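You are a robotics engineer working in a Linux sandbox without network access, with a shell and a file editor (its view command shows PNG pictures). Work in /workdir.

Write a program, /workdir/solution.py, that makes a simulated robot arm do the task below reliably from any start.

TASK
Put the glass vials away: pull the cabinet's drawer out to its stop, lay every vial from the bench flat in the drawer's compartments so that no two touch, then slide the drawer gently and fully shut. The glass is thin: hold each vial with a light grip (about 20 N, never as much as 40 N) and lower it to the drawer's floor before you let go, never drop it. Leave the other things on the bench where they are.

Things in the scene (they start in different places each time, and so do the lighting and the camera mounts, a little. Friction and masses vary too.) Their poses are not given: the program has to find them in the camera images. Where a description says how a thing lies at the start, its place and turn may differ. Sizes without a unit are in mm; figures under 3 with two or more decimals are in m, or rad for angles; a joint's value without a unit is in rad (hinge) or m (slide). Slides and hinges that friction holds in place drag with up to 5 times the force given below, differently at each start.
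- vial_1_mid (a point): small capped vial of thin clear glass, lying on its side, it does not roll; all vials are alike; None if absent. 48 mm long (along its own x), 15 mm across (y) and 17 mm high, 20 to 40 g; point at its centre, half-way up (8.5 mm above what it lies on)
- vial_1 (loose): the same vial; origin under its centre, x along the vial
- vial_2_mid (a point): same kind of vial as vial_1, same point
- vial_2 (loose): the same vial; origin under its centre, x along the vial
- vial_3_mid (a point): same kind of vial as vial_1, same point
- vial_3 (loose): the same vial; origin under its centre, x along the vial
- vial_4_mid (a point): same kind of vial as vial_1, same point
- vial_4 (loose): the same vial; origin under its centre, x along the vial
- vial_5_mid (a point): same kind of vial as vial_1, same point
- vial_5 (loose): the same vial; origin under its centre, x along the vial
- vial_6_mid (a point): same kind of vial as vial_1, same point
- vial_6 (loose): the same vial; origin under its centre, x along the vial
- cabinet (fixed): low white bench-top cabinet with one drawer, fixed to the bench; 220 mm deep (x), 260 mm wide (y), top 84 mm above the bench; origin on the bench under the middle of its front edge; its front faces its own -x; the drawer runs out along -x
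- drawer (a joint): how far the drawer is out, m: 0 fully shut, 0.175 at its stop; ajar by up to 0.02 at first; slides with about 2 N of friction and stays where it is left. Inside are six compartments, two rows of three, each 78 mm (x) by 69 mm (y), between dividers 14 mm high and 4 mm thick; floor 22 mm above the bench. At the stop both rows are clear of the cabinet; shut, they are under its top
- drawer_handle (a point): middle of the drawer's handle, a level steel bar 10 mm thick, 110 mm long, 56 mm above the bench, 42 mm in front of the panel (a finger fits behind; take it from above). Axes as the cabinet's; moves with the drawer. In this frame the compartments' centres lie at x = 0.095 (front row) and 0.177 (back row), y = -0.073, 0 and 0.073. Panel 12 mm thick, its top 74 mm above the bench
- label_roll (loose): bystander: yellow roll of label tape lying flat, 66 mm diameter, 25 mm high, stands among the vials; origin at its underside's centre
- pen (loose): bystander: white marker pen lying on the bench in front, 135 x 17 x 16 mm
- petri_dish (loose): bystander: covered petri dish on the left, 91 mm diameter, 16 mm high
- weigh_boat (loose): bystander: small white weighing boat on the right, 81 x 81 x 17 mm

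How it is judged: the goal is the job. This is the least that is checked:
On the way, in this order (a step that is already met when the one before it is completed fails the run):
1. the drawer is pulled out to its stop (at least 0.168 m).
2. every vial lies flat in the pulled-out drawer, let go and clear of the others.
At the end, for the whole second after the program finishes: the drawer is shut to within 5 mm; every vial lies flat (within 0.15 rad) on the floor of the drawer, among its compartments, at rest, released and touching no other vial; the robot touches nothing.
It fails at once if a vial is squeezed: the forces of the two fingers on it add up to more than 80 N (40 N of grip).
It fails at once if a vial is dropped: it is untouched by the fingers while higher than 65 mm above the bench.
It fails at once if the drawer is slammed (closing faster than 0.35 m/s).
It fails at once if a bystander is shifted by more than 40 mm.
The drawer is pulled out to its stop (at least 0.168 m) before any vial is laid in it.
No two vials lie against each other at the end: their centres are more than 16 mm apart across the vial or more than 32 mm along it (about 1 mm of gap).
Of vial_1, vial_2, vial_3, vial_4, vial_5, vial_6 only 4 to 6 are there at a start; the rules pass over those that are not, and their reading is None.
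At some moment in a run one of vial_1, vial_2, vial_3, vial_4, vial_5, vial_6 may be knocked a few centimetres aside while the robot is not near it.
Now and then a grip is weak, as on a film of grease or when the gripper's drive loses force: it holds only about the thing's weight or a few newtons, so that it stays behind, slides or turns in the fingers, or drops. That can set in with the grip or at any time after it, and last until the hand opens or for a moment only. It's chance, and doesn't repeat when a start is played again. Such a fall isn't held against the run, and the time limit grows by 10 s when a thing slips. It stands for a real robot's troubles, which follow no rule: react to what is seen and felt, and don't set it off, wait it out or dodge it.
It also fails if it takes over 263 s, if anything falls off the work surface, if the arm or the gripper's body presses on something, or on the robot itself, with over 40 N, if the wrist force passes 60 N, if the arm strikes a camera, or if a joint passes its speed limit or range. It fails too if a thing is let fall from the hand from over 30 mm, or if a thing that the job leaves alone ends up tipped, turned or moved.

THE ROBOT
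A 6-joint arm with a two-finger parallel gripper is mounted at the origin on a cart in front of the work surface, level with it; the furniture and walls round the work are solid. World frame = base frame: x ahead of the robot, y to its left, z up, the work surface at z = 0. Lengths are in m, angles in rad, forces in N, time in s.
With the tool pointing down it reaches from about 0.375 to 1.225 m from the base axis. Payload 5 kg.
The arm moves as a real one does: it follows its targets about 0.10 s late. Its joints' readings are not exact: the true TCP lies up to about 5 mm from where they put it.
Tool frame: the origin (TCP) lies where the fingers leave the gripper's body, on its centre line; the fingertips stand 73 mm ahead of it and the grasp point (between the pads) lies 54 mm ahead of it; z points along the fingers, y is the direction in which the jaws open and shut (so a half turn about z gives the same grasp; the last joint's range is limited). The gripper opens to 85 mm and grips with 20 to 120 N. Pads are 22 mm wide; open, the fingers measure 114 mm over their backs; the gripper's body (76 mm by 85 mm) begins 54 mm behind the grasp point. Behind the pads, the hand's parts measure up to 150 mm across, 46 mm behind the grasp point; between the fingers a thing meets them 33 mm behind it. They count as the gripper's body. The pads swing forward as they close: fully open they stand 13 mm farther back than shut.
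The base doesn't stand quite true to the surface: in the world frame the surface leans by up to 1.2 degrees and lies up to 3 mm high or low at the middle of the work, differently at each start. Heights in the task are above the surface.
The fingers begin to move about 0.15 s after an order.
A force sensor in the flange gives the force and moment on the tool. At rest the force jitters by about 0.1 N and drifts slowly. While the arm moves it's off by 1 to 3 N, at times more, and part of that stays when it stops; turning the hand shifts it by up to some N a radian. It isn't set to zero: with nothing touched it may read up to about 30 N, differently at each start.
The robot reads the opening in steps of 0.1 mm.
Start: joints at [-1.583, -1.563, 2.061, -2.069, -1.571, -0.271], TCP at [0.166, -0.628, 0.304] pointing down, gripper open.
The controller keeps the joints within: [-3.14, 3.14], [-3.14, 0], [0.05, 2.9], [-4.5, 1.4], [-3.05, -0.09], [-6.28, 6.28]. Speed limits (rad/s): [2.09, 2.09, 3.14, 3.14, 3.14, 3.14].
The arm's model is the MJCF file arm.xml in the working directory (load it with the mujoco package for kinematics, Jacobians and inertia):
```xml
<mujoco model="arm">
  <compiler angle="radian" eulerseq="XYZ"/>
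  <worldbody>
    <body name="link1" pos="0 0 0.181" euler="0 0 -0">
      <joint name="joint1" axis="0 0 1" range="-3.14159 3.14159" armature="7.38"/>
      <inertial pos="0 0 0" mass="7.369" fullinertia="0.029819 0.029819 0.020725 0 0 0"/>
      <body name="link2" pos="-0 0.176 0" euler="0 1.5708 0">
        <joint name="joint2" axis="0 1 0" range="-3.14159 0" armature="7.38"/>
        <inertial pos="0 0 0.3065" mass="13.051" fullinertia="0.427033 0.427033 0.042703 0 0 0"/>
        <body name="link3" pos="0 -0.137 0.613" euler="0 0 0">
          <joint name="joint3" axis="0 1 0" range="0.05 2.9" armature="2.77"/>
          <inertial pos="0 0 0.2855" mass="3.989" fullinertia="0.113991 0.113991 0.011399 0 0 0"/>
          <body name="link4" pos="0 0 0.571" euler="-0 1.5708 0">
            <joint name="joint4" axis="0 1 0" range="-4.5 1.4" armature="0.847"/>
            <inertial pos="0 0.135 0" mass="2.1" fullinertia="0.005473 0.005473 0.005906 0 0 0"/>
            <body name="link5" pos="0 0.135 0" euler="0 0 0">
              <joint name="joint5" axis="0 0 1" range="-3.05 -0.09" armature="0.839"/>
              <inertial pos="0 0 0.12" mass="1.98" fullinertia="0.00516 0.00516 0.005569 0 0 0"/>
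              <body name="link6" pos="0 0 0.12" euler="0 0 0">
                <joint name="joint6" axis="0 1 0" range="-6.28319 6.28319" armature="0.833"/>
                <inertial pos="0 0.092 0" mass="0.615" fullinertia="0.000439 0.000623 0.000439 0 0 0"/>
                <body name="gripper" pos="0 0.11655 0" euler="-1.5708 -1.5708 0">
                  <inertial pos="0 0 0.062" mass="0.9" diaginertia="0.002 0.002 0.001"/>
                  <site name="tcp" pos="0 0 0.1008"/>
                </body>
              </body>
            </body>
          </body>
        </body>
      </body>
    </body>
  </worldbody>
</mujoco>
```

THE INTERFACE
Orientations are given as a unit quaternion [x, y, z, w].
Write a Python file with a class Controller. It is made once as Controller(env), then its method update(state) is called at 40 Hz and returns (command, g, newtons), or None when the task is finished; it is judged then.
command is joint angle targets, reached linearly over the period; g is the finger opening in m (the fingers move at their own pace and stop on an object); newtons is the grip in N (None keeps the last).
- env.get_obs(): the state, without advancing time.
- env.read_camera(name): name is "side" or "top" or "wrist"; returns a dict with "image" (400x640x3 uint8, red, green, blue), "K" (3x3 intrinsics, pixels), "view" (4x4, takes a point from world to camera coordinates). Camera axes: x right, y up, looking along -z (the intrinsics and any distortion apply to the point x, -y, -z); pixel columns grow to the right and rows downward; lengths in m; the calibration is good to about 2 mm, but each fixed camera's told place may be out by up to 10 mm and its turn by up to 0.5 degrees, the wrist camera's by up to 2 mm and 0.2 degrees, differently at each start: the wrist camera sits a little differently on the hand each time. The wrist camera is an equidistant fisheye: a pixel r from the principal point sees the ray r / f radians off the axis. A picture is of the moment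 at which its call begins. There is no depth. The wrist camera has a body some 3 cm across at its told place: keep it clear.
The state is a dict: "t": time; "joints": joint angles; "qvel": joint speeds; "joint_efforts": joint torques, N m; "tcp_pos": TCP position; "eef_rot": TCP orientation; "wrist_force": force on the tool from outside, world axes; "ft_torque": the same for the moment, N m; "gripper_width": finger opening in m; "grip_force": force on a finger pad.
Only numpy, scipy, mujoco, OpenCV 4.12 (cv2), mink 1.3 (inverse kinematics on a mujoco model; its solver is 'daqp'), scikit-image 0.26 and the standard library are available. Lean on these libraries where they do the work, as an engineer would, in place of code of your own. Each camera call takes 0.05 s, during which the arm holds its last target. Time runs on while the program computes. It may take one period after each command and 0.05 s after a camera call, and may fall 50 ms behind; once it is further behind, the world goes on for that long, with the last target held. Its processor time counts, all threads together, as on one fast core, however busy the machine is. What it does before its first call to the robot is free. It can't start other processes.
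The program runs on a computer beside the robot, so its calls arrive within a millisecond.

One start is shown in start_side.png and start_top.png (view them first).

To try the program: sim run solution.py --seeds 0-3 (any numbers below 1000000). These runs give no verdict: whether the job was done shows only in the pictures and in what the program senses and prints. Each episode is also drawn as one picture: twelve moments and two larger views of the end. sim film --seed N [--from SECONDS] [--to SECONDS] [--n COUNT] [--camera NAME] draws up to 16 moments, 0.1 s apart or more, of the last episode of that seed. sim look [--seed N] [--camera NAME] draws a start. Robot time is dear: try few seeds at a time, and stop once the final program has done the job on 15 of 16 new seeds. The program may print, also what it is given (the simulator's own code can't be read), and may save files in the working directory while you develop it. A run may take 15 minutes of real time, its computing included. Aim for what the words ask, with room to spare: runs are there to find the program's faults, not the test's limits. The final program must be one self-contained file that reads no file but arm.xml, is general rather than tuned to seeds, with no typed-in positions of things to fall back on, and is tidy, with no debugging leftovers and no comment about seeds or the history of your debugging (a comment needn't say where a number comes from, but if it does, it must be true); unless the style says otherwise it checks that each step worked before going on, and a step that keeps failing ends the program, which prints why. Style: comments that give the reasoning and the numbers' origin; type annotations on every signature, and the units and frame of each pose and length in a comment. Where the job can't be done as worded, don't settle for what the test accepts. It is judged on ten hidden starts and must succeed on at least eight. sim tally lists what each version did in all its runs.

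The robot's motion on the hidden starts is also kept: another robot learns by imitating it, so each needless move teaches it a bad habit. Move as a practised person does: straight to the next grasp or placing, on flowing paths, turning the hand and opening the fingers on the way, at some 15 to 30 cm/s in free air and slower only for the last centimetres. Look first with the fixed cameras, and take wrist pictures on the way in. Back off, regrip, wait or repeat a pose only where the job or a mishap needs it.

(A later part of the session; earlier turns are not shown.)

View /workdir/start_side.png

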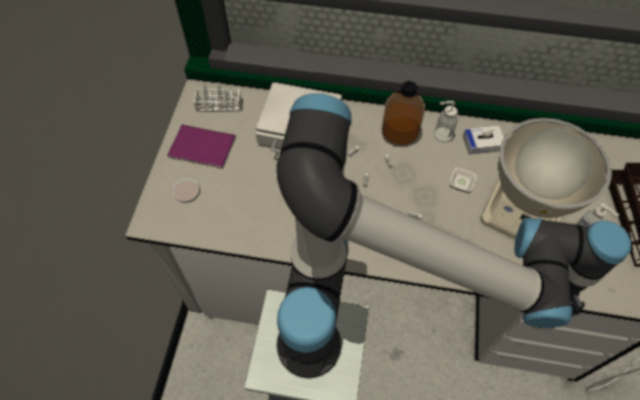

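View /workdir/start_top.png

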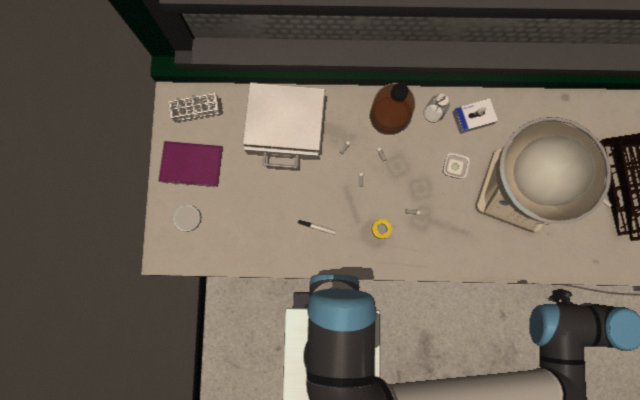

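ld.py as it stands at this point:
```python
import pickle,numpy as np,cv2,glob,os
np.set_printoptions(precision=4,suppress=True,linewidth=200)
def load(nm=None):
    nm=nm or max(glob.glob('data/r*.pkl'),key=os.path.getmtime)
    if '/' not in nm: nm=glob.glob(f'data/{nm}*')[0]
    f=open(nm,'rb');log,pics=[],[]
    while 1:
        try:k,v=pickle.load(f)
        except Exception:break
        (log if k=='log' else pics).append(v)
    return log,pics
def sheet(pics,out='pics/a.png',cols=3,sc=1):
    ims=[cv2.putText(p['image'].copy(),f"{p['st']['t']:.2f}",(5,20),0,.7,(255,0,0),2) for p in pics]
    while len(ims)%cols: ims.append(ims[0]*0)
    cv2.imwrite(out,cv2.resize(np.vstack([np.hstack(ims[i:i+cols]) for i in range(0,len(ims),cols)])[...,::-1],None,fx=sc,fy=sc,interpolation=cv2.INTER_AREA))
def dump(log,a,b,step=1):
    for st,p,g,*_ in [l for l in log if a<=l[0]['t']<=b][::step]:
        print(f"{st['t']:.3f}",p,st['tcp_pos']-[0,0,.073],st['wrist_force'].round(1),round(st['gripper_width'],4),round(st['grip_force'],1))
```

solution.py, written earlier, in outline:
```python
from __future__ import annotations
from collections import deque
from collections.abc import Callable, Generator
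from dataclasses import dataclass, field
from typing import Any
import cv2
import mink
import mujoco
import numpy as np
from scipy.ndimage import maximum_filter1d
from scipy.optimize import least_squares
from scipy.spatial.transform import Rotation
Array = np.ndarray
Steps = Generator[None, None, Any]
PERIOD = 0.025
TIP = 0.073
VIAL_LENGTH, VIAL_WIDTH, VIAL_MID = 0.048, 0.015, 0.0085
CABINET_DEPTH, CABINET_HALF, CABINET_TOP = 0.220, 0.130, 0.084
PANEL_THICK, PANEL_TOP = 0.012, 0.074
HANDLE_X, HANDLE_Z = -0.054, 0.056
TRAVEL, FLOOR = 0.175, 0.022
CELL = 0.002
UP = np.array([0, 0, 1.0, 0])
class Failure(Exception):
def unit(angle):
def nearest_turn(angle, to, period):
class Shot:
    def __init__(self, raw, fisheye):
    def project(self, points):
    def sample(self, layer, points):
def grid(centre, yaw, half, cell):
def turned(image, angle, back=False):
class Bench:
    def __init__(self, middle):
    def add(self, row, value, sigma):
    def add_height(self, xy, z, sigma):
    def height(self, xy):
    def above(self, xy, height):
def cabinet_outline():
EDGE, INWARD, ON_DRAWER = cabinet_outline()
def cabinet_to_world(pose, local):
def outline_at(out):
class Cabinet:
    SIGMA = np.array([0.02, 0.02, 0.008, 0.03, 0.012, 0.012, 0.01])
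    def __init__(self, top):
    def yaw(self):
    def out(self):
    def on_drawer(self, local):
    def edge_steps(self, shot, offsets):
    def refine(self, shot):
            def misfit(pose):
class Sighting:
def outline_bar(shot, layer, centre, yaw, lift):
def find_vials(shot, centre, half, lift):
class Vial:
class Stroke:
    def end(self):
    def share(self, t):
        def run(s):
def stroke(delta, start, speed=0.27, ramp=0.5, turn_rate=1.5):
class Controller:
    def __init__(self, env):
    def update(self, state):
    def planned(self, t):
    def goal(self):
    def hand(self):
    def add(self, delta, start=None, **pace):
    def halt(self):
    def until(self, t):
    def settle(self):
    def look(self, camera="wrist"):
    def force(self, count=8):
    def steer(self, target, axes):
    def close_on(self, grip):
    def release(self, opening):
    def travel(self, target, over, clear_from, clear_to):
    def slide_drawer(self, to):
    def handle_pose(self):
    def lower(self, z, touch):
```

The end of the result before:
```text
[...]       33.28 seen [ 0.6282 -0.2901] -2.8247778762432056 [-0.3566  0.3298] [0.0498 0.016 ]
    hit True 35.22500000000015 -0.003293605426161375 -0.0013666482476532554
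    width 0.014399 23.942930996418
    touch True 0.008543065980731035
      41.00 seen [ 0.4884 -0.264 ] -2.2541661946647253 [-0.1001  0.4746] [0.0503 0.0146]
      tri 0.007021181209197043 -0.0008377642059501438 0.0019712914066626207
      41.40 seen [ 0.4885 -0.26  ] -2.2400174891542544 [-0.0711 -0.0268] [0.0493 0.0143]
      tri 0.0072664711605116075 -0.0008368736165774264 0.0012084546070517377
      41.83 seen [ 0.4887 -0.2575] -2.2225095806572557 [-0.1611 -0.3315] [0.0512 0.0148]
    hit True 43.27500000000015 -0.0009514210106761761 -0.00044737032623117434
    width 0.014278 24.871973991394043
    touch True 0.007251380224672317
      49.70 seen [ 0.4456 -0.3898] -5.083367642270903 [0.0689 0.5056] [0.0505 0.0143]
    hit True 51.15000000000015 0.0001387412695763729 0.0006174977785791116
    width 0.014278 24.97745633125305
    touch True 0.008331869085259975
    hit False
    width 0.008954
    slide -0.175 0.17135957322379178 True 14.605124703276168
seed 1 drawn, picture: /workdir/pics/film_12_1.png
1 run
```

```bash
cd /workdir; python - <<'E'
from ld import *
log,pics=load()
print(len(pics),[round(p['st']['t'],1) for p in pics])
sheet([pics[i] for i in (4,5,6,7,8,9,27,28,32,33,34,35,36,37,39)])
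dump(log,5.7,9,3);print();dump(log,11.9,13.0);print()
F=np.array([l[0]['wrist_force'] for l in log]);T=np.array([l[0]['t'] for l in log]);n=np.linalg.norm(F-F[0],axis=1)
print([(round(T[i],2),round(n[i])) for i in range(1,len(n)-1) if n[i]>15 and n[i]==n[max(0,i-10):i+10].max()])
dump(log,15.2,16.3)
E
```

View /workdir/pics/a.png

```text
40 [0.0, 4.1, 4.4, 4.8, 10.0, 10.4, 10.8, 14.6, 15.7, 17.1, 17.6, 17.9, 22.0, 23.1, 24.9, 25.3, 25.7, 29.8, 30.9, 32.8, 33.1, 33.5, 38.0, 39.0, 40.9, 41.3, 41.7, 45.6, 46.8, 48.8, 49.2, 49.6, 54.0, 55.0, 55.8, 56.2, 56.5, 56.9, 57.0, 61.6]
5.700 [ 0.5911  0.2132  0.0407 -1.4348] [0.5912 0.2132 0.0514] [ 0.1 -4.8 -2. ] 0.034 0.0
5.775 [ 0.5911  0.2132  0.0361 -1.4348] [0.5911 0.2132 0.0443] [ 0.  -4.2 -2.1] 0.034 0.0
5.850 [ 0.5911  0.2132  0.0343 -1.4348] [0.591  0.2132 0.0385] [ 0.1 -4.6 -2.6] 0.034 0.0
5.925 [ 0.5911  0.2132  0.0341 -1.4348] [0.591  0.2132 0.0353] [-0.2 -4.  -2.7] 0.034 0.0
6.000 [ 0.5911  0.2132  0.0341 -1.4348] [0.591  0.2132 0.0342] [-0.8 -4.7 -1.8] 0.034 0.0
6.075 [ 0.5911  0.2132  0.0341 -1.4348] [0.5911 0.2132 0.0341] [-0.2 -4.4 -1.5] 0.034 0.0
6.150 [ 0.5911  0.2132  0.0341 -1.4348] [0.5911 0.2132 0.0341] [-0.2 -4.3 -1.7] 0.034 0.0
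6.225 [ 0.5911  0.2132  0.0341 -1.4348] [0.5911 0.2132 0.0341] [ 0.1 -4.2 -1.8] 0.0281 0.0
6.300 [ 0.5911  0.2132  0.0341 -1.4348] [0.5911 0.2132 0.0341] [-0.1 -4.5 -1.9] 0.0169 0.0
6.375 [ 0.5911  0.2132  0.0341 -1.4348] [0.5909 0.2132 0.0341] [-2.  -4.5 -1.4] 0.009 35.1
6.450 [ 0.5911  0.2132  0.0341 -1.4348] [0.5909 0.2132 0.034 ] [-3.4 -5.2  0.3] 0.009 35.3
6.525 [ 0.5908  0.2132  0.0341 -1.4348] [0.5909 0.2132 0.034 ] [-3.  -5.4  0.2] 0.009 35.3
6.600 [ 0.5887  0.2129  0.0341 -1.4348] [0.5908 0.2132 0.0341] [ 3.1 -3.4 -5.7] 0.009 34.7
6.675 [ 0.5837  0.2122  0.034  -1.4348] [0.5898 0.213  0.0341] [  8.8  -1.9 -12. ] 0.009 34.0
6.750 [ 0.5755  0.2111  0.0339 -1.4348] [0.5863 0.2126 0.0341] [ 10.   -0.9 -10.9] 0.009 34.1
6.825 [ 0.5651  0.2097  0.0338 -1.4348] [0.58   0.2117 0.0341] [ 9.9  0.1 -8.6] 0.009 34.4
6.900 [ 0.554   0.2082  0.0338 -1.4348] [0.571  0.2105 0.0342] [10.1 -0.2 -5.7] 0.009 34.8
6.975 [ 0.5428  0.2067  0.0337 -1.4348] [0.5605 0.2091 0.0343] [ 9.3  0.6 -1.9] 0.009 35.1
7.050 [ 0.5317  0.2052  0.0338 -1.4348] [0.5496 0.2077 0.0345] [10.3  0.4 -0.7] 0.009 35.3
7.125 [ 0.5205  0.2037  0.0338 -1.4348] [0.5385 0.2062 0.0346] [9.  1.9 2.9] 0.009 35.5
7.200 [ 0.5094  0.2022  0.0338 -1.4348] [0.5275 0.2047 0.0348] [8.9 1.9 3.8] 0.009 35.7
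7.275 [ 0.4982  0.2007  0.0339 -1.4348] [0.5165 0.2033 0.0349] [9.7 1.9 5.5] 0.009 35.9
7.350 [ 0.487   0.1993  0.034  -1.4348] [0.5054 0.2018 0.0351] [8.6 2.2 7.6] 0.009 36.1
7.425 [ 0.4759  0.1978  0.0341 -1.4348] [0.4944 0.2003 0.0352] [8.8 3.1 8.8] 0.009 36.2
7.500 [ 0.4647  0.1964  0.0342 -1.4348] [0.4833 0.1989 0.0354] [ 9.3  3.5 10.8] 0.009 36.4
7.575 [ 0.4537  0.1949  0.0344 -1.4348] [0.4722 0.1974 0.0356] [ 9.2  3.2 11.1] 0.009 36.5
7.650 [ 0.444   0.1937  0.0345 -1.4348] [0.4612 0.196  0.0357] [ 9.1  2.3 12.1] 0.009 36.6
7.725 [ 0.4369  0.1928  0.0347 -1.4348] [0.4509 0.1946 0.0359] [ 8.9  2.2 13.8] 0.009 36.7
7.800 [ 0.4326  0.1922  0.0348 -1.4348] [0.4425 0.1936 0.036 ] [ 7.5  1.4 14.8] 0.009 36.7
7.875 [ 0.4303  0.192   0.035  -1.4348] [0.4368 0.1928 0.0361] [ 8.   0.9 12.3] 0.009 36.6
7.950 [ 0.4291  0.1919  0.0351 -1.4348] [0.4334 0.1924 0.0363] [ 8.2 -0.5 12.1] 0.009 36.5
8.025 [ 0.428   0.1918  0.0352 -1.4348] [0.4315 0.1921 0.0363] [ 8.1 -0.3  9.7] 0.009 36.3
8.100 [ 0.4269  0.1916  0.0353 -1.4348] [0.4301 0.192  0.0364] [ 8.3 -1.1  8.7] 0.009 36.1
8.175 [ 0.4258  0.1915  0.0354 -1.4348] [0.4289 0.1918 0.0364] [ 8.6 -1.1  7.8] 0.009 36.0
8.250 [ 0.4246  0.1914  0.0355 -1.4348] [0.4278 0.1917 0.0364] [ 8.2 -1.6  6.4] 0.009 36.0
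8.325 [ 0.4235  0.1912  0.0355 -1.4348] [0.4266 0.1915 0.0365] [ 8.4 -1.9  6.2] 0.009 35.9
8.400 [ 0.4224  0.1911  0.0356 -1.4348] [0.4255 0.1914 0.0365] [ 8.6 -2.2  5.9] 0.009 35.9
8.475 [ 0.4213  0.1909  0.0356 -1.4348] [0.4243 0.1912 0.0365] [ 8.5 -2.2  5.1] 0.009 35.8
8.550 [ 0.4202  0.1908  0.0356 -1.4348] [0.4232 0.1911 0.0365] [ 8.3 -2.   5.4] 0.009 35.8
8.625 [ 0.4191  0.1906  0.0356 -1.4348] [0.4221 0.191  0.0365] [ 8.6 -2.4  5.1] 0.009 35.8
8.700 [ 0.4179  0.1905  0.0357 -1.4348] [0.4209 0.1908 0.0366] [ 8.1 -2.3  4.9] 0.009 35.8
8.775 [ 0.4207  0.1908  0.0367 -1.4349] [0.4203 0.1907 0.0368] [ 37.4   3.7 -31.5] 0.0088 33.0
8.850 [ 0.4207  0.1908  0.0367 -1.4349] [0.4208 0.1908 0.0368] [ 16.6   0.5 -22.4] 0.0088 33.3
8.925 [ 0.4207  0.1908  0.0367 -1.4349] [0.4209 0.1908 0.0368] [ 0.2 -4.7 -1.5] 0.0114 0.0
9.000 [ 0.4207  0.1908  0.0367 -1.4349] [0.4208 0.1908 0.0367] [ 0.2 -4.5 -1.6] 0.0221 0.0

11.900 [ 0.4321 -0.1129  0.0017 -2.5947] [ 0.4321 -0.1129  0.0034] [-3.8 -4.3 -1.7] 0.0319 0.0
11.925 [ 0.4321 -0.1129  0.0013 -2.5947] [ 0.4321 -0.1129  0.003 ] [-3.7 -4.6 -1.7] 0.0319 0.0
11.950 [ 0.4321 -0.1129  0.0009 -2.5947] [ 0.4321 -0.1129  0.0026] [-3.8 -4.8 -1.8] 0.0319 0.0
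11.975 [ 0.4321 -0.1129  0.0006 -2.5947] [ 0.4321 -0.1129  0.0023] [-3.8 -4.8 -1.8] 0.0319 0.0
12.000 [ 0.4321 -0.1129  0.0002 -2.5947] [ 0.4321 -0.1129  0.0019] [-3.3 -5.2 -2.2] 0.0319 0.0
12.025 [ 0.4321 -0.1129 -0.0002 -2.5947] [ 0.4321 -0.1129  0.0015] [-3.4 -4.9 -1.9] 0.0319 0.0
12.050 [ 0.4321 -0.1129 -0.0006 -2.5947] [ 0.4321 -0.1129  0.0012] [-3.7 -4.8 -1.7] 0.0319 0.0
12.075 [ 0.4321 -0.1129 -0.0009 -2.5947] [ 0.4321 -0.1128  0.0008] [-3.6 -4.6 -2. ] 0.0319 0.0
12.100 [ 0.4321 -0.1129 -0.0013 -2.5947] [ 0.4321 -0.1129  0.0004] [-3.5 -4.4 -2.1] 0.0319 0.0
12.125 [ 0.4321 -0.1129 -0.0017 -2.5947] [ 0.4321 -0.1129  0.    ] [-3.3 -4.8 -1.9] 0.0319 0.0
12.150 [ 0.4321 -0.1129 -0.0003 -2.5947] [ 0.4321 -0.1129 -0.0003] [-9.1 -1.3 18.5] 0.0321 10.4
12.175 [ 0.4321 -0.1129 -0.0003 -2.5947] [ 0.4322 -0.113  -0.0005] [-23.1   6.1  52.6] 0.0321 27.2
12.200 [ 0.4321 -0.1129 -0.0002 -2.5947] [ 0.4323 -0.113  -0.0006] [-27.4   9.8  61.3] 0.0321 31.7
12.225 [ 0.4321 -0.1129  0.0002 -2.5947] [ 0.4322 -0.113  -0.0004] [-19.5   4.7  40.3] 0.0321 20.7
12.250 [ 0.4321 -0.1129  0.0007 -2.5947] [ 0.4322 -0.1129 -0.0003] [-13.4   1.1  22.1] 0.0321 11.9
12.275 [ 0.4321 -0.1129  0.0013 -2.5947] [ 0.4322 -0.1129 -0.0002] [-8.4 -1.9  8.6] 0.0321 5.2
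12.300 [ 0.4321 -0.1129  0.0019 -2.5947] [ 0.4321 -0.1129 -0.    ] [-4.6 -3.5 -0.7] 0.0321 0.5
12.325 [ 0.4321 -0.1129  0.0023 -2.5947] [ 0.4321 -0.1129  0.0003] [-3.4 -4.5 -2.1] 0.0319 0.0
12.350 [ 0.4321 -0.1129  0.0026 -2.5947] [ 0.4321 -0.1129  0.0007] [-3.5 -4.8 -2. ] 0.0319 0.0
12.375 [ 0.4321 -0.1129  0.0027 -2.5947] [ 0.4321 -0.1129  0.0011] [-3.9 -4.7 -2.1] 0.0319 0.0
12.400 [ 0.4321 -0.1129  0.0027 -2.5947] [ 0.4321 -0.1129  0.0015] [-3.7 -4.9 -1.5] 0.0319 0.0
12.425 [ 0.4321 -0.1129  0.0027 -2.5947] [ 0.4321 -0.1129  0.0019] [-3.9 -4.5 -1.3] 0.0295 0.0
12.450 [ 0.4321 -0.1129  0.0027 -2.5947] [ 0.4321 -0.1129  0.0022] [-3.7 -4.6 -1.2] 0.0261 0.0
12.475 [ 0.4321 -0.1129  0.0027 -2.5947] [ 0.4322 -0.1129  0.0024] [-3.9 -4.4 -1.4] 0.0224 0.0
12.500 [ 0.4321 -0.1129  0.0027 -2.5947] [ 0.4322 -0.1129  0.0026] [-3.9 -4.3 -1.6] 0.0188 0.0
12.525 [ 0.4321 -0.1129  0.0027 -2.5947] [ 0.4322 -0.1129  0.0026] [-3.9 -4.6 -0.9] 0.015 1.6
12.550 [ 0.4321 -0.1129  0.0027 -2.5947] [ 0.4322 -0.113   0.0027] [-3.5 -4.4 -1.1] 0.0143 24.6
12.575 [ 0.4321 -0.1129  0.0027 -2.5947] [ 0.4322 -0.113   0.0027] [-3.8 -4.3 -1. ] 0.0143 24.6
12.600 [ 0.4321 -0.1129  0.0027 -2.5947] [ 0.4322 -0.1129  0.0027] [-3.7 -4.5 -0.6] 0.0143 24.7
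12.625 [ 0.4321 -0.1129  0.0027 -2.5947] [ 0.4322 -0.1129  0.0027] [-3.7 -4.2 -0.8] 0.0143 24.7
12.650 [ 0.4321 -0.1129  0.0027 -2.5947] [ 0.4322 -0.1129  0.0027] [-3.7 -4.1 -0.6] 0.0143 24.7
12.675 [ 0.4321 -0.1129  0.0028 -2.5947] [ 0.4322 -0.1129  0.0027] [-3.4 -4.2 -0.7] 0.0143 24.7
12.700 [ 0.4321 -0.1129  0.0032 -2.5947] [ 0.4322 -0.1129  0.0027] [-3.7 -4.3 -0.6] 0.0143 24.6
12.725 [ 0.4321 -0.1129  0.004  -2.5947] [ 0.4322 -0.1129  0.0027] [-3.8 -4.3 -1.7] 0.0143 24.6
12.750 [ 0.4321 -0.1129  0.0051 -2.5947] [ 0.4321 -0.1129  0.0028] [-4.2 -4.4 -2.1] 0.0143 24.5
12.775 [ 0.4321 -0.1129  0.0068 -2.5947] [ 0.4321 -0.1129  0.003 ] [-4.  -4.1 -2.4] 0.0143 24.5
12.800 [ 0.4321 -0.1129  0.009  -2.5947] [ 0.4321 -0.1129  0.0034] [-3.8 -4.2 -2.5] 0.0143 24.5
12.825 [ 0.4321 -0.1129  0.0118 -2.5947] [ 0.432  -0.1128  0.004 ] [-3.9 -4.  -2.7] 0.0143 24.5
12.850 [ 0.4321 -0.1129  0.0151 -2.5947] [ 0.432  -0.1128  0.0051] [-3.3 -3.8 -3. ] 0.0143 24.5
12.875 [ 0.4321 -0.1129  0.019  -2.5947] [ 0.432  -0.1128  0.0066] [-3.5 -4.1 -3.6] 0.0143 24.5
12.900 [ 0.4321 -0.1129  0.0232 -2.5947] [ 0.4319 -0.1128  0.0086] [-2.6 -3.8 -3.7] 0.0143 24.5
12.925 [ 0.4322 -0.1128  0.0278 -2.5948] [ 0.4319 -0.1128  0.011 ] [-3.2 -4.4 -3.1] 0.0143 24.5
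12.950 [ 0.4323 -0.1125  0.0327 -2.5951] [ 0.4319 -0.1128  0.014 ] [-3.7 -4.1 -2.7] 0.0143 24.5
12.975 [ 0.4324 -0.1121  0.0377 -2.5956] [ 0.4319 -0.1128  0.0175] [-3.2 -4.6 -3. ] 0.0143 24.5
13.000 [ 0.4327 -0.1113  0.0427 -2.5963] [ 0.432  -0.1127  0.0214] [-3.8 -5.6 -2.7] 0.0143 24.5

[(np.float64(6.32), 19), (np.float64(7.75), 19), (np.float64(8.8), 50), (np.float64(12.2), 71), (np.float64(15.45), 49), (np.float64(19.68), 45), (np.float64(22.82), 66), (np.float64(27.35), 51), (np.float64(30.7), 52), (np.float64(35.22), 45), (np.float64(38.8), 66), (np.float64(43.3), 53), (np.float64(46.52), 53), (np.float64(51.18), 45), (np.float64(54.8), 67), (np.float64(58.52), 33), (np.float64(60.3), 58)]
15.200 [ 0.5894  0.2867  0.0294 -3.0056] [0.5894 0.2867 0.0412] [-4.6 -3.5 -3.2] 0.0143 24.5
15.225 [ 0.5894  0.2867  0.0273 -3.0056] [0.5894 0.2867 0.0384] [-4.8 -3.1 -3. ] 0.0143 24.5
15.250 [ 0.5894  0.2867  0.0254 -3.0056] [0.5893 0.2867 0.0358] [-4.7 -2.9 -3.1] 0.0143 24.5
15.275 [ 0.5894  0.2867  0.0238 -3.0056] [0.5893 0.2867 0.0333] [-5.3 -2.5 -2.9] 0.0143 24.5
15.300 [ 0.5894  0.2867  0.0225 -3.0056] [0.5893 0.2867 0.0309] [-5.3 -2.8 -3. ] 0.0143 24.5
15.325 [ 0.5894  0.2867  0.0214 -3.0056] [0.5893 0.2866 0.0287] [-4.5 -3.5 -3.1] 0.0143 24.5
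15.350 [ 0.5894  0.2867  0.0205 -3.0056] [0.5893 0.2866 0.0267] [-4.2 -3.5 -2.3] 0.0143 24.5
15.375 [ 0.5894  0.2867  0.0198 -3.0056] [0.5892 0.2866 0.025 ] [-4.3 -3.9 -2.6] 0.0143 24.5
15.400 [ 0.5894  0.2867  0.0192 -3.0056] [0.5892 0.2866 0.0235] [-4.3 -3.1 -2.5] 0.0143 24.5
15.425 [ 0.5894  0.2867  0.0188 -3.0056] [0.5892 0.2866 0.0222] [-4.3 -3.6 -2.1] 0.0143 24.5
15.450 [ 0.5893  0.2866  0.0213 -3.0057] [0.5893 0.2866 0.0213] [-14.7  -6.6  44.1] 0.0144 30.7
15.475 [ 0.5893  0.2866  0.0213 -3.0057] [0.59   0.2868 0.0213] [-12.7  -5.5  42.8] 0.0144 30.4
15.500 [ 0.5893  0.2866  0.0213 -3.0057] [0.5905 0.2869 0.0214] [-9.  -4.7 27.9] 0.0144 28.5
15.525 [ 0.5893  0.2866  0.0213 -3.0057] [0.5905 0.2869 0.0216] [-1.9 -2.6  8.7] 0.0144 25.9
15.550 [ 0.5893  0.2866  0.0213 -3.0057] [0.5904 0.2868 0.0217] [-3.5 -3.3  4.5] 0.0144 25.4
15.575 [ 0.5893  0.2866  0.0213 -3.0057] [0.5901 0.2868 0.0217] [-3.8 -3.3  3.5] 0.0143 25.3
15.600 [ 0.5893  0.2866  0.0213 -3.0057] [0.59   0.2868 0.0217] [-3.9 -3.5  2.8] 0.0143 25.2
15.625 [ 0.5893  0.2866  0.0213 -3.0057] [0.5898 0.2867 0.0217] [-5.  -3.5 -2.5] 0.0168 0.0
15.650 [ 0.5893  0.2866  0.0213 -3.0057] [0.5896 0.2867 0.0215] [-5.1 -3.5 -2.3] 0.0202 0.0
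15.675 [ 0.5893  0.2866  0.0213 -3.0057] [0.5895 0.2867 0.0214] [-5.1 -3.5 -1.9] 0.024 0.0
15.700 [ 0.5893  0.2866  0.0213 -3.0057] [0.5894 0.2867 0.0214] [-5.  -3.8 -2.3] 0.0257 0.0
15.775 [ 0.5893  0.2866  0.0213 -3.0057] [0.5893 0.2866 0.0213] [-4.7 -3.2 -2.3] 0.026 0.0
15.800 [ 0.5893  0.2866  0.0213 -3.0057] [0.5893 0.2866 0.0213] [-4.8 -3.3 -2.3] 0.026 0.0
15.825 [ 0.5893  0.2866  0.0215 -3.0057] [0.5893 0.2866 0.0213] [-4.9 -3.  -2.2] 0.026 0.0
15.850 [ 0.5893  0.2866  0.0219 -3.0057] [0.5893 0.2866 0.0213] [-4.8 -3.1 -1.7] 0.026 0.0
15.875 [ 0.5893  0.2866  0.0226 -3.0057] [0.5893 0.2866 0.0213] [-4.9 -3.4 -2.2] 0.026 0.0
15.900 [ 0.5893  0.2866  0.0238 -3.0057] [0.5893 0.2866 0.0214] [-4.8 -3.3 -2.3] 0.026 0.0
15.925 [ 0.5893  0.2866  0.0254 -3.0057] [0.5893 0.2866 0.0216] [-5.2 -2.9 -2.8] 0.026 0.0
15.950 [ 0.5893  0.2866  0.0277 -3.0057] [0.5892 0.2866 0.022 ] [-5.  -3.5 -2.6] 0.0284 0.0
15.975 [ 0.5893  0.2866  0.0304 -3.0057] [0.5892 0.2866 0.0226] [-5.  -3.4 -2.8] 0.0312 0.0
16.000 [ 0.5893  0.2866  0.0338 -3.0057] [0.5892 0.2866 0.0237] [-5.  -3.9 -2.9] 0.0318 0.0
16.025 [ 0.5893  0.2866  0.0376 -3.0057] [0.5891 0.2866 0.0252] [-5.3 -3.2 -2.9] 0.0319 0.0
16.050 [ 0.5893  0.2866  0.0419 -3.0057] [0.5891 0.2866 0.0271] [-5.1 -3.2 -3.5] 0.0319 0.0
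16.075 [ 0.5893  0.2866  0.0465 -3.0057] [0.5891 0.2866 0.0296] [-5.  -3.8 -3.8] 0.0319 0.0
16.100 [ 0.5893  0.2866  0.0513 -3.0057] [0.5891 0.2866 0.0326] [-5.  -3.8 -3.3] 0.0319 0.0
16.125 [ 0.5893  0.2866  0.0563 -3.0056] [0.5891 0.2865 0.0361] [-5.  -3.5 -3.7] 0.0319 0.0
16.150 [ 0.5893  0.2865  0.0613 -3.0055] [0.5891 0.2865 0.04  ] [-4.8 -3.1 -3.4] 0.0319 0.0
16.175 [ 0.5893  0.2863  0.0663 -3.0052] [0.5891 0.2866 0.0443] [-5.6 -2.5 -2.5] 0.0319 0.0
16.200 [ 0.5894  0.2858  0.0712 -3.0045] [0.5892 0.2865 0.0489] [-5.6 -2.9 -2.4] 0.0319 0.0
16.225 [ 0.5894  0.285   0.0758 -3.0034] [0.5893 0.2865 0.0536] [-5.4 -2.7 -2.5] 0.0319 0.0
16.250 [ 0.5895  0.2838  0.0801 -3.0018] [0.5893 0.2864 0.0585] [-5.1 -2.4 -2.8] 0.0319 0.0
16.275 [ 0.5895  0.2822  0.084  -2.9997] [0.5894 0.2861 0.0634] [-4.4 -1.8 -2.2] 0.0319 0.0
16.300 [ 0.5896  0.2801  0.0874 -2.9969] [0.5894 0.2856 0.0683] [-4.8 -1.7 -1.8] 0.0319 0.0
```

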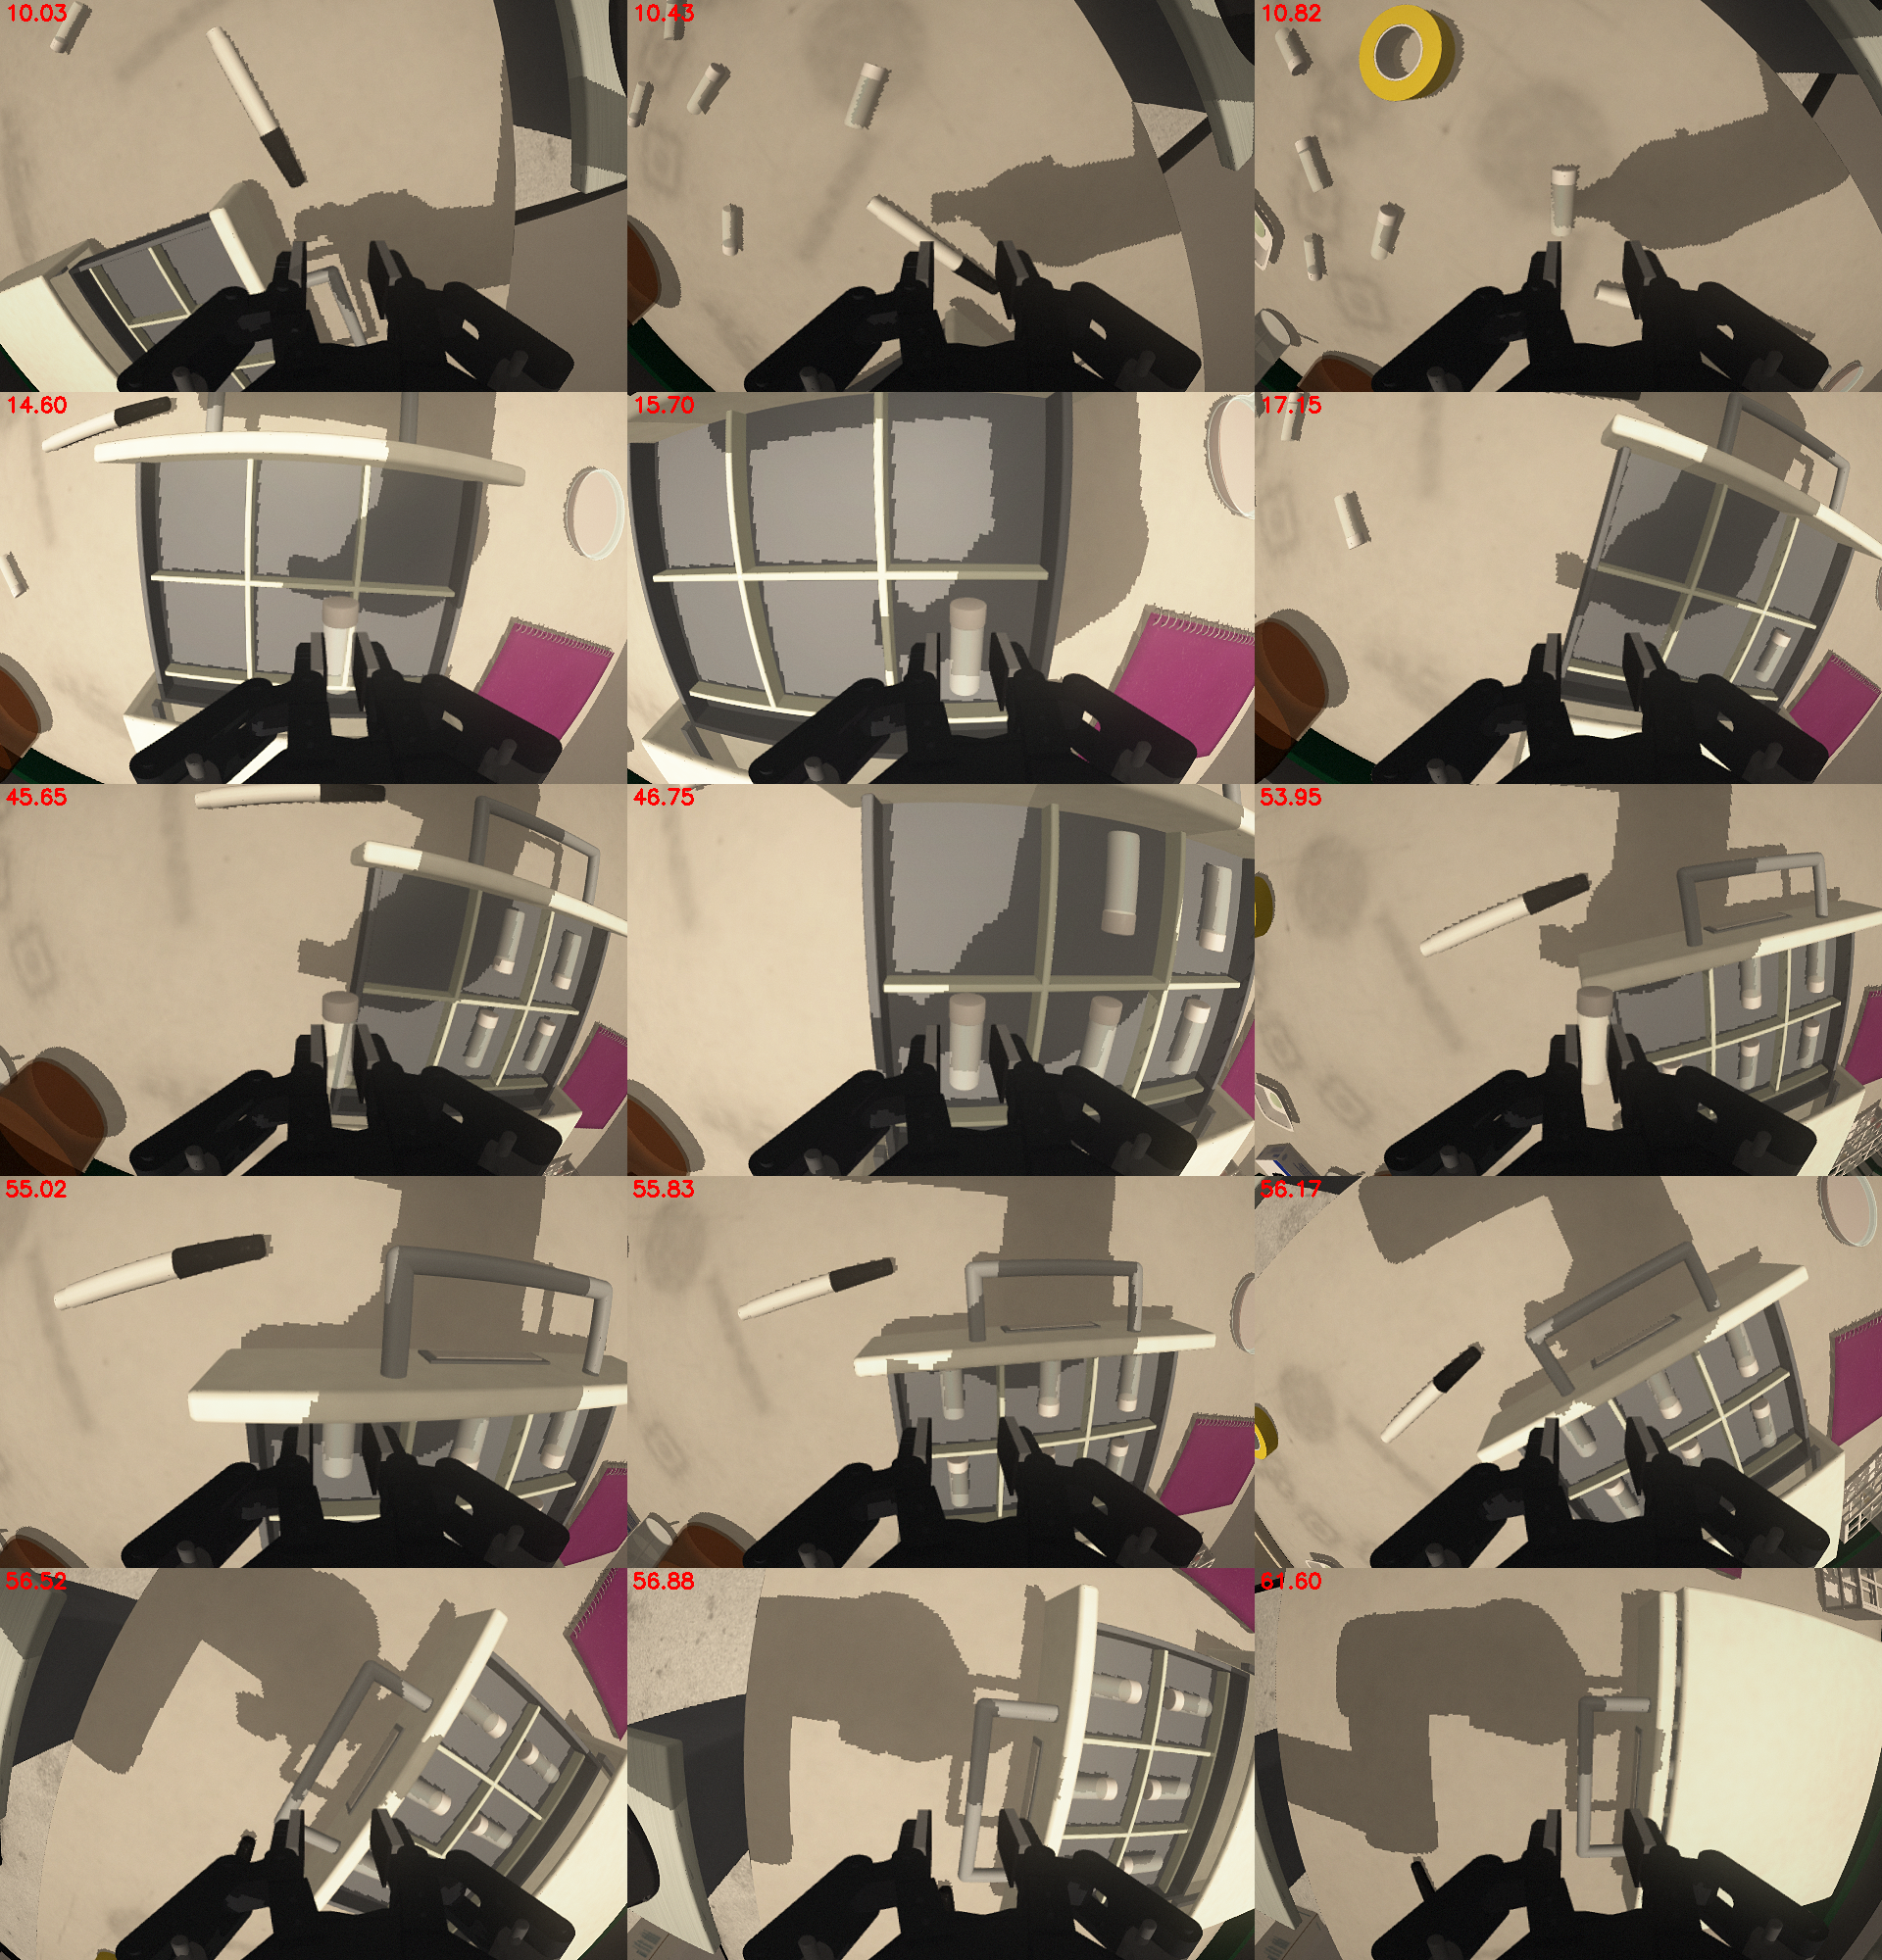

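```bash
cd /workdir; cat > ba.py <<'E'
from ld import *
import solution as S
from scipy.optimize import least_squares
from scipy.spatial.transform import Rotation as R
def run(g):
    try:
        while 1: next(g)
    except StopIteration as e: return e.value
log,pics=load('r23288')
T=np.array([l[0]['t'] for l in log]);P=np.array([l[0]['tcp_pos'] for l in log])
plane=lambda xy:-.002-.016*(xy[...,0]-.54)
lift=lambda xy:np.concatenate([xy,(plane(xy)+.0085)[...,None]],-1)
V={}
for p in pics:
    if p['name']!='wrist':continue
    s=S.Shot(p,True);st=p['st']
    M=np.eye(4);M[:3,:3]=R.from_quat(st['eef_rot']).as_matrix();M[:3,3]=st['tcp_pos']
    i=np.searchsorted(T,st['t']);v=(P[i]-P[i-1])/(T[i]-T[i-1])
    rel=(np.linalg.inv(M)@np.linalg.inv(p['view']))[:3,3]
    for f in run(S.find_vials(s,np.array([.53,-.24]),.2,lift)):
        k=next((k for k in V if np.linalg.norm(np.array(k)-f.centre[:2])<.015),tuple(f.centre[:2].round(3).tolist()))
        V.setdefault(k,[]).append((st['t'],f,v,np.arctan2(M[1,0],M[0,0]),rel,s.project(f.centre)))
for k,L in V.items():
    print(k)
    for t,f,v,yaw,rel,uv in L: print(f"  {t:.2f}",f.centre[:2],f.slant.round(2),v.round(2),round(yaw,2),rel,uv.round(),f.size)
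E
python ba.py
```

```text
(0.427, -0.116)
  4.08 [ 0.4275 -0.1158] [0.28 0.28] [0.12 0.24 0.  ] -1.4 [ 0.0774 -0.0155 -0.07  ] [420.  31.] [0.0498 0.0138]
  10.43 [ 0.4314 -0.1147] [-0.19  0.15] [-0.   -0.27  0.  ] -2.21 [ 0.0774 -0.0155 -0.07  ] [240.  97.] [0.0499 0.0144]
  10.82 [ 0.4313 -0.1133] [-0.3  -0.19] [ 0.03 -0.13 -0.13] -2.54 [ 0.0774 -0.0155 -0.07  ] [313. 207.] [0.0513 0.0147]
(0.542, -0.222)
  10.43 [ 0.5417 -0.2222] [-0.66  0.61] [-0.   -0.27  0.  ] -2.21 [ 0.0774 -0.0155 -0.07  ] [78. 91.] [0.0539 0.0194]
  10.82 [ 0.541  -0.2221] [-0.81  0.33] [ 0.03 -0.13 -0.13] -2.54 [ 0.0774 -0.0155 -0.07  ] [130. 238.] [0.0565 0.0156]
  24.88 [ 0.5411 -0.2263] [-0.41  0.81] [ 0.01 -0.27 -0.  ] -3.01 [ 0.0774 -0.0155 -0.07  ] [ 95. 192.] [0.0514 0.0203]
  25.27 [ 0.5401 -0.2245] [-0.37  0.33] [ 0.04 -0.32 -0.  ] -3.02 [ 0.0774 -0.0155 -0.07  ] [208. 201.] [0.0509 0.0142]
  25.68 [ 0.5414 -0.222 ] [-0.37 -0.1 ] [ 0.   -0.08 -0.13] -3.05 [ 0.0774 -0.0155 -0.07  ] [336. 215.] [0.0499 0.0142]
(0.619, -0.109)
  10.43 [ 0.6191 -0.1086] [-0.99  0.12] [-0.   -0.27  0.  ] -2.21 [ 0.0774 -0.0155 -0.07  ] [103. 237.] [0.0532 0.0191]
  17.15 [ 0.6195 -0.1173] [-0.37  0.75] [ 0.01 -0.27 -0.  ] -2.76 [ 0.0774 -0.0155 -0.0701] [ 92. 133.] [0.0493 0.012 ]
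  17.55 [ 0.6188 -0.1121] [-0.31  0.21] [ 0.04 -0.32 -0.  ] -2.61 [ 0.0774 -0.0155 -0.07  ] [214. 151.] [0.0497 0.0133]
  17.95 [ 0.6171 -0.1094] [-0.24 -0.28] [ 0.   -0.07 -0.13] -2.49 [ 0.0774 -0.0155 -0.0701] [339. 210.] [0.051  0.0142]
(0.453, -0.391)
  10.82 [ 0.4534 -0.3906] [-0.4   1.13] [ 0.03 -0.13 -0.13] -2.54 [ 0.0774 -0.0155 -0.07  ] [35. 52.] [0.0577 0.0194]
  25.68 [ 0.4501 -0.393 ] [0.07 0.73] [ 0.   -0.08 -0.13] -3.05 [ 0.0774 -0.0155 -0.07  ] [113.  74.] [0.0533 0.015 ]
  49.58 [ 0.4455 -0.3903] [0.07 0.51] [-0.03 -0.08 -0.12] 1.21 [ 0.0774 -0.0155 -0.07  ] [350. 247.] [0.0509 0.0145]
(0.63, -0.291)
  17.95 [ 0.6296 -0.291 ] [-0.3   0.59] [ 0.   -0.07 -0.13] -2.49 [ 0.0774 -0.0155 -0.0701] [128.  76.] [0.0494 0.0186]
  25.27 [ 0.6297 -0.291 ] [-0.75  0.61] [ 0.04 -0.32 -0.  ] -3.02 [ 0.0774 -0.0155 -0.07  ] [146. 281.] [0.0524 0.0209]
  33.15 [ 0.629  -0.2908] [-0.36  0.33] [ 0.01 -0.27 -0.  ] -2.9 [ 0.0774 -0.0155 -0.07  ] [197. 184.] [0.0502 0.0162]
(0.528, -0.319)
  25.27 [ 0.5278 -0.3189] [-0.32  0.73] [ 0.04 -0.32 -0.  ] -3.02 [ 0.0774 -0.0155 -0.07  ] [110. 175.] [0.0519 0.0196]
  25.68 [ 0.5278 -0.3183] [-0.3   0.36] [ 0.   -0.08 -0.13] -3.05 [ 0.0774 -0.0155 -0.07  ] [201. 184.] [0.0499 0.0156]
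  32.75 [ 0.5271 -0.3208] [0.05 0.93] [ 0.01 -0.27  0.  ] -2.93 [ 0.0774 -0.0155 -0.07  ] [76. 53.] [0.0574 0.0174]
  33.15 [ 0.5265 -0.3192] [0.08 0.45] [ 0.01 -0.27 -0.  ] -2.9 [ 0.0774 -0.0155 -0.07  ] [186.  48.] [0.0522 0.0148]
  33.55 [ 0.5263 -0.3169] [0.12 0.07] [ 0.02 -0.13 -0.13] -2.87 [ 0.0774 -0.0155 -0.0701] [307.  56.] [0.0499 0.015 ]
(0.488, -0.264)
  40.90 [ 0.4884 -0.2641] [-0.1   0.47] [ 0.   -0.27 -0.  ] -2.54 [ 0.0774 -0.0155 -0.07  ] [179.  48.] [0.0504 0.0146]
  41.30 [ 0.4885 -0.26  ] [-0.07 -0.03] [-0.04 -0.23 -0.  ] -2.37 [ 0.0774 -0.0155 -0.07  ] [308. 121.] [0.0493 0.0144]
  41.70 [ 0.4888 -0.2573] [-0.16 -0.33] [-0.04 -0.04 -0.12] -2.25 [ 0.0774 -0.0155 -0.07  ] [343. 210.] [0.0512 0.0148]
```

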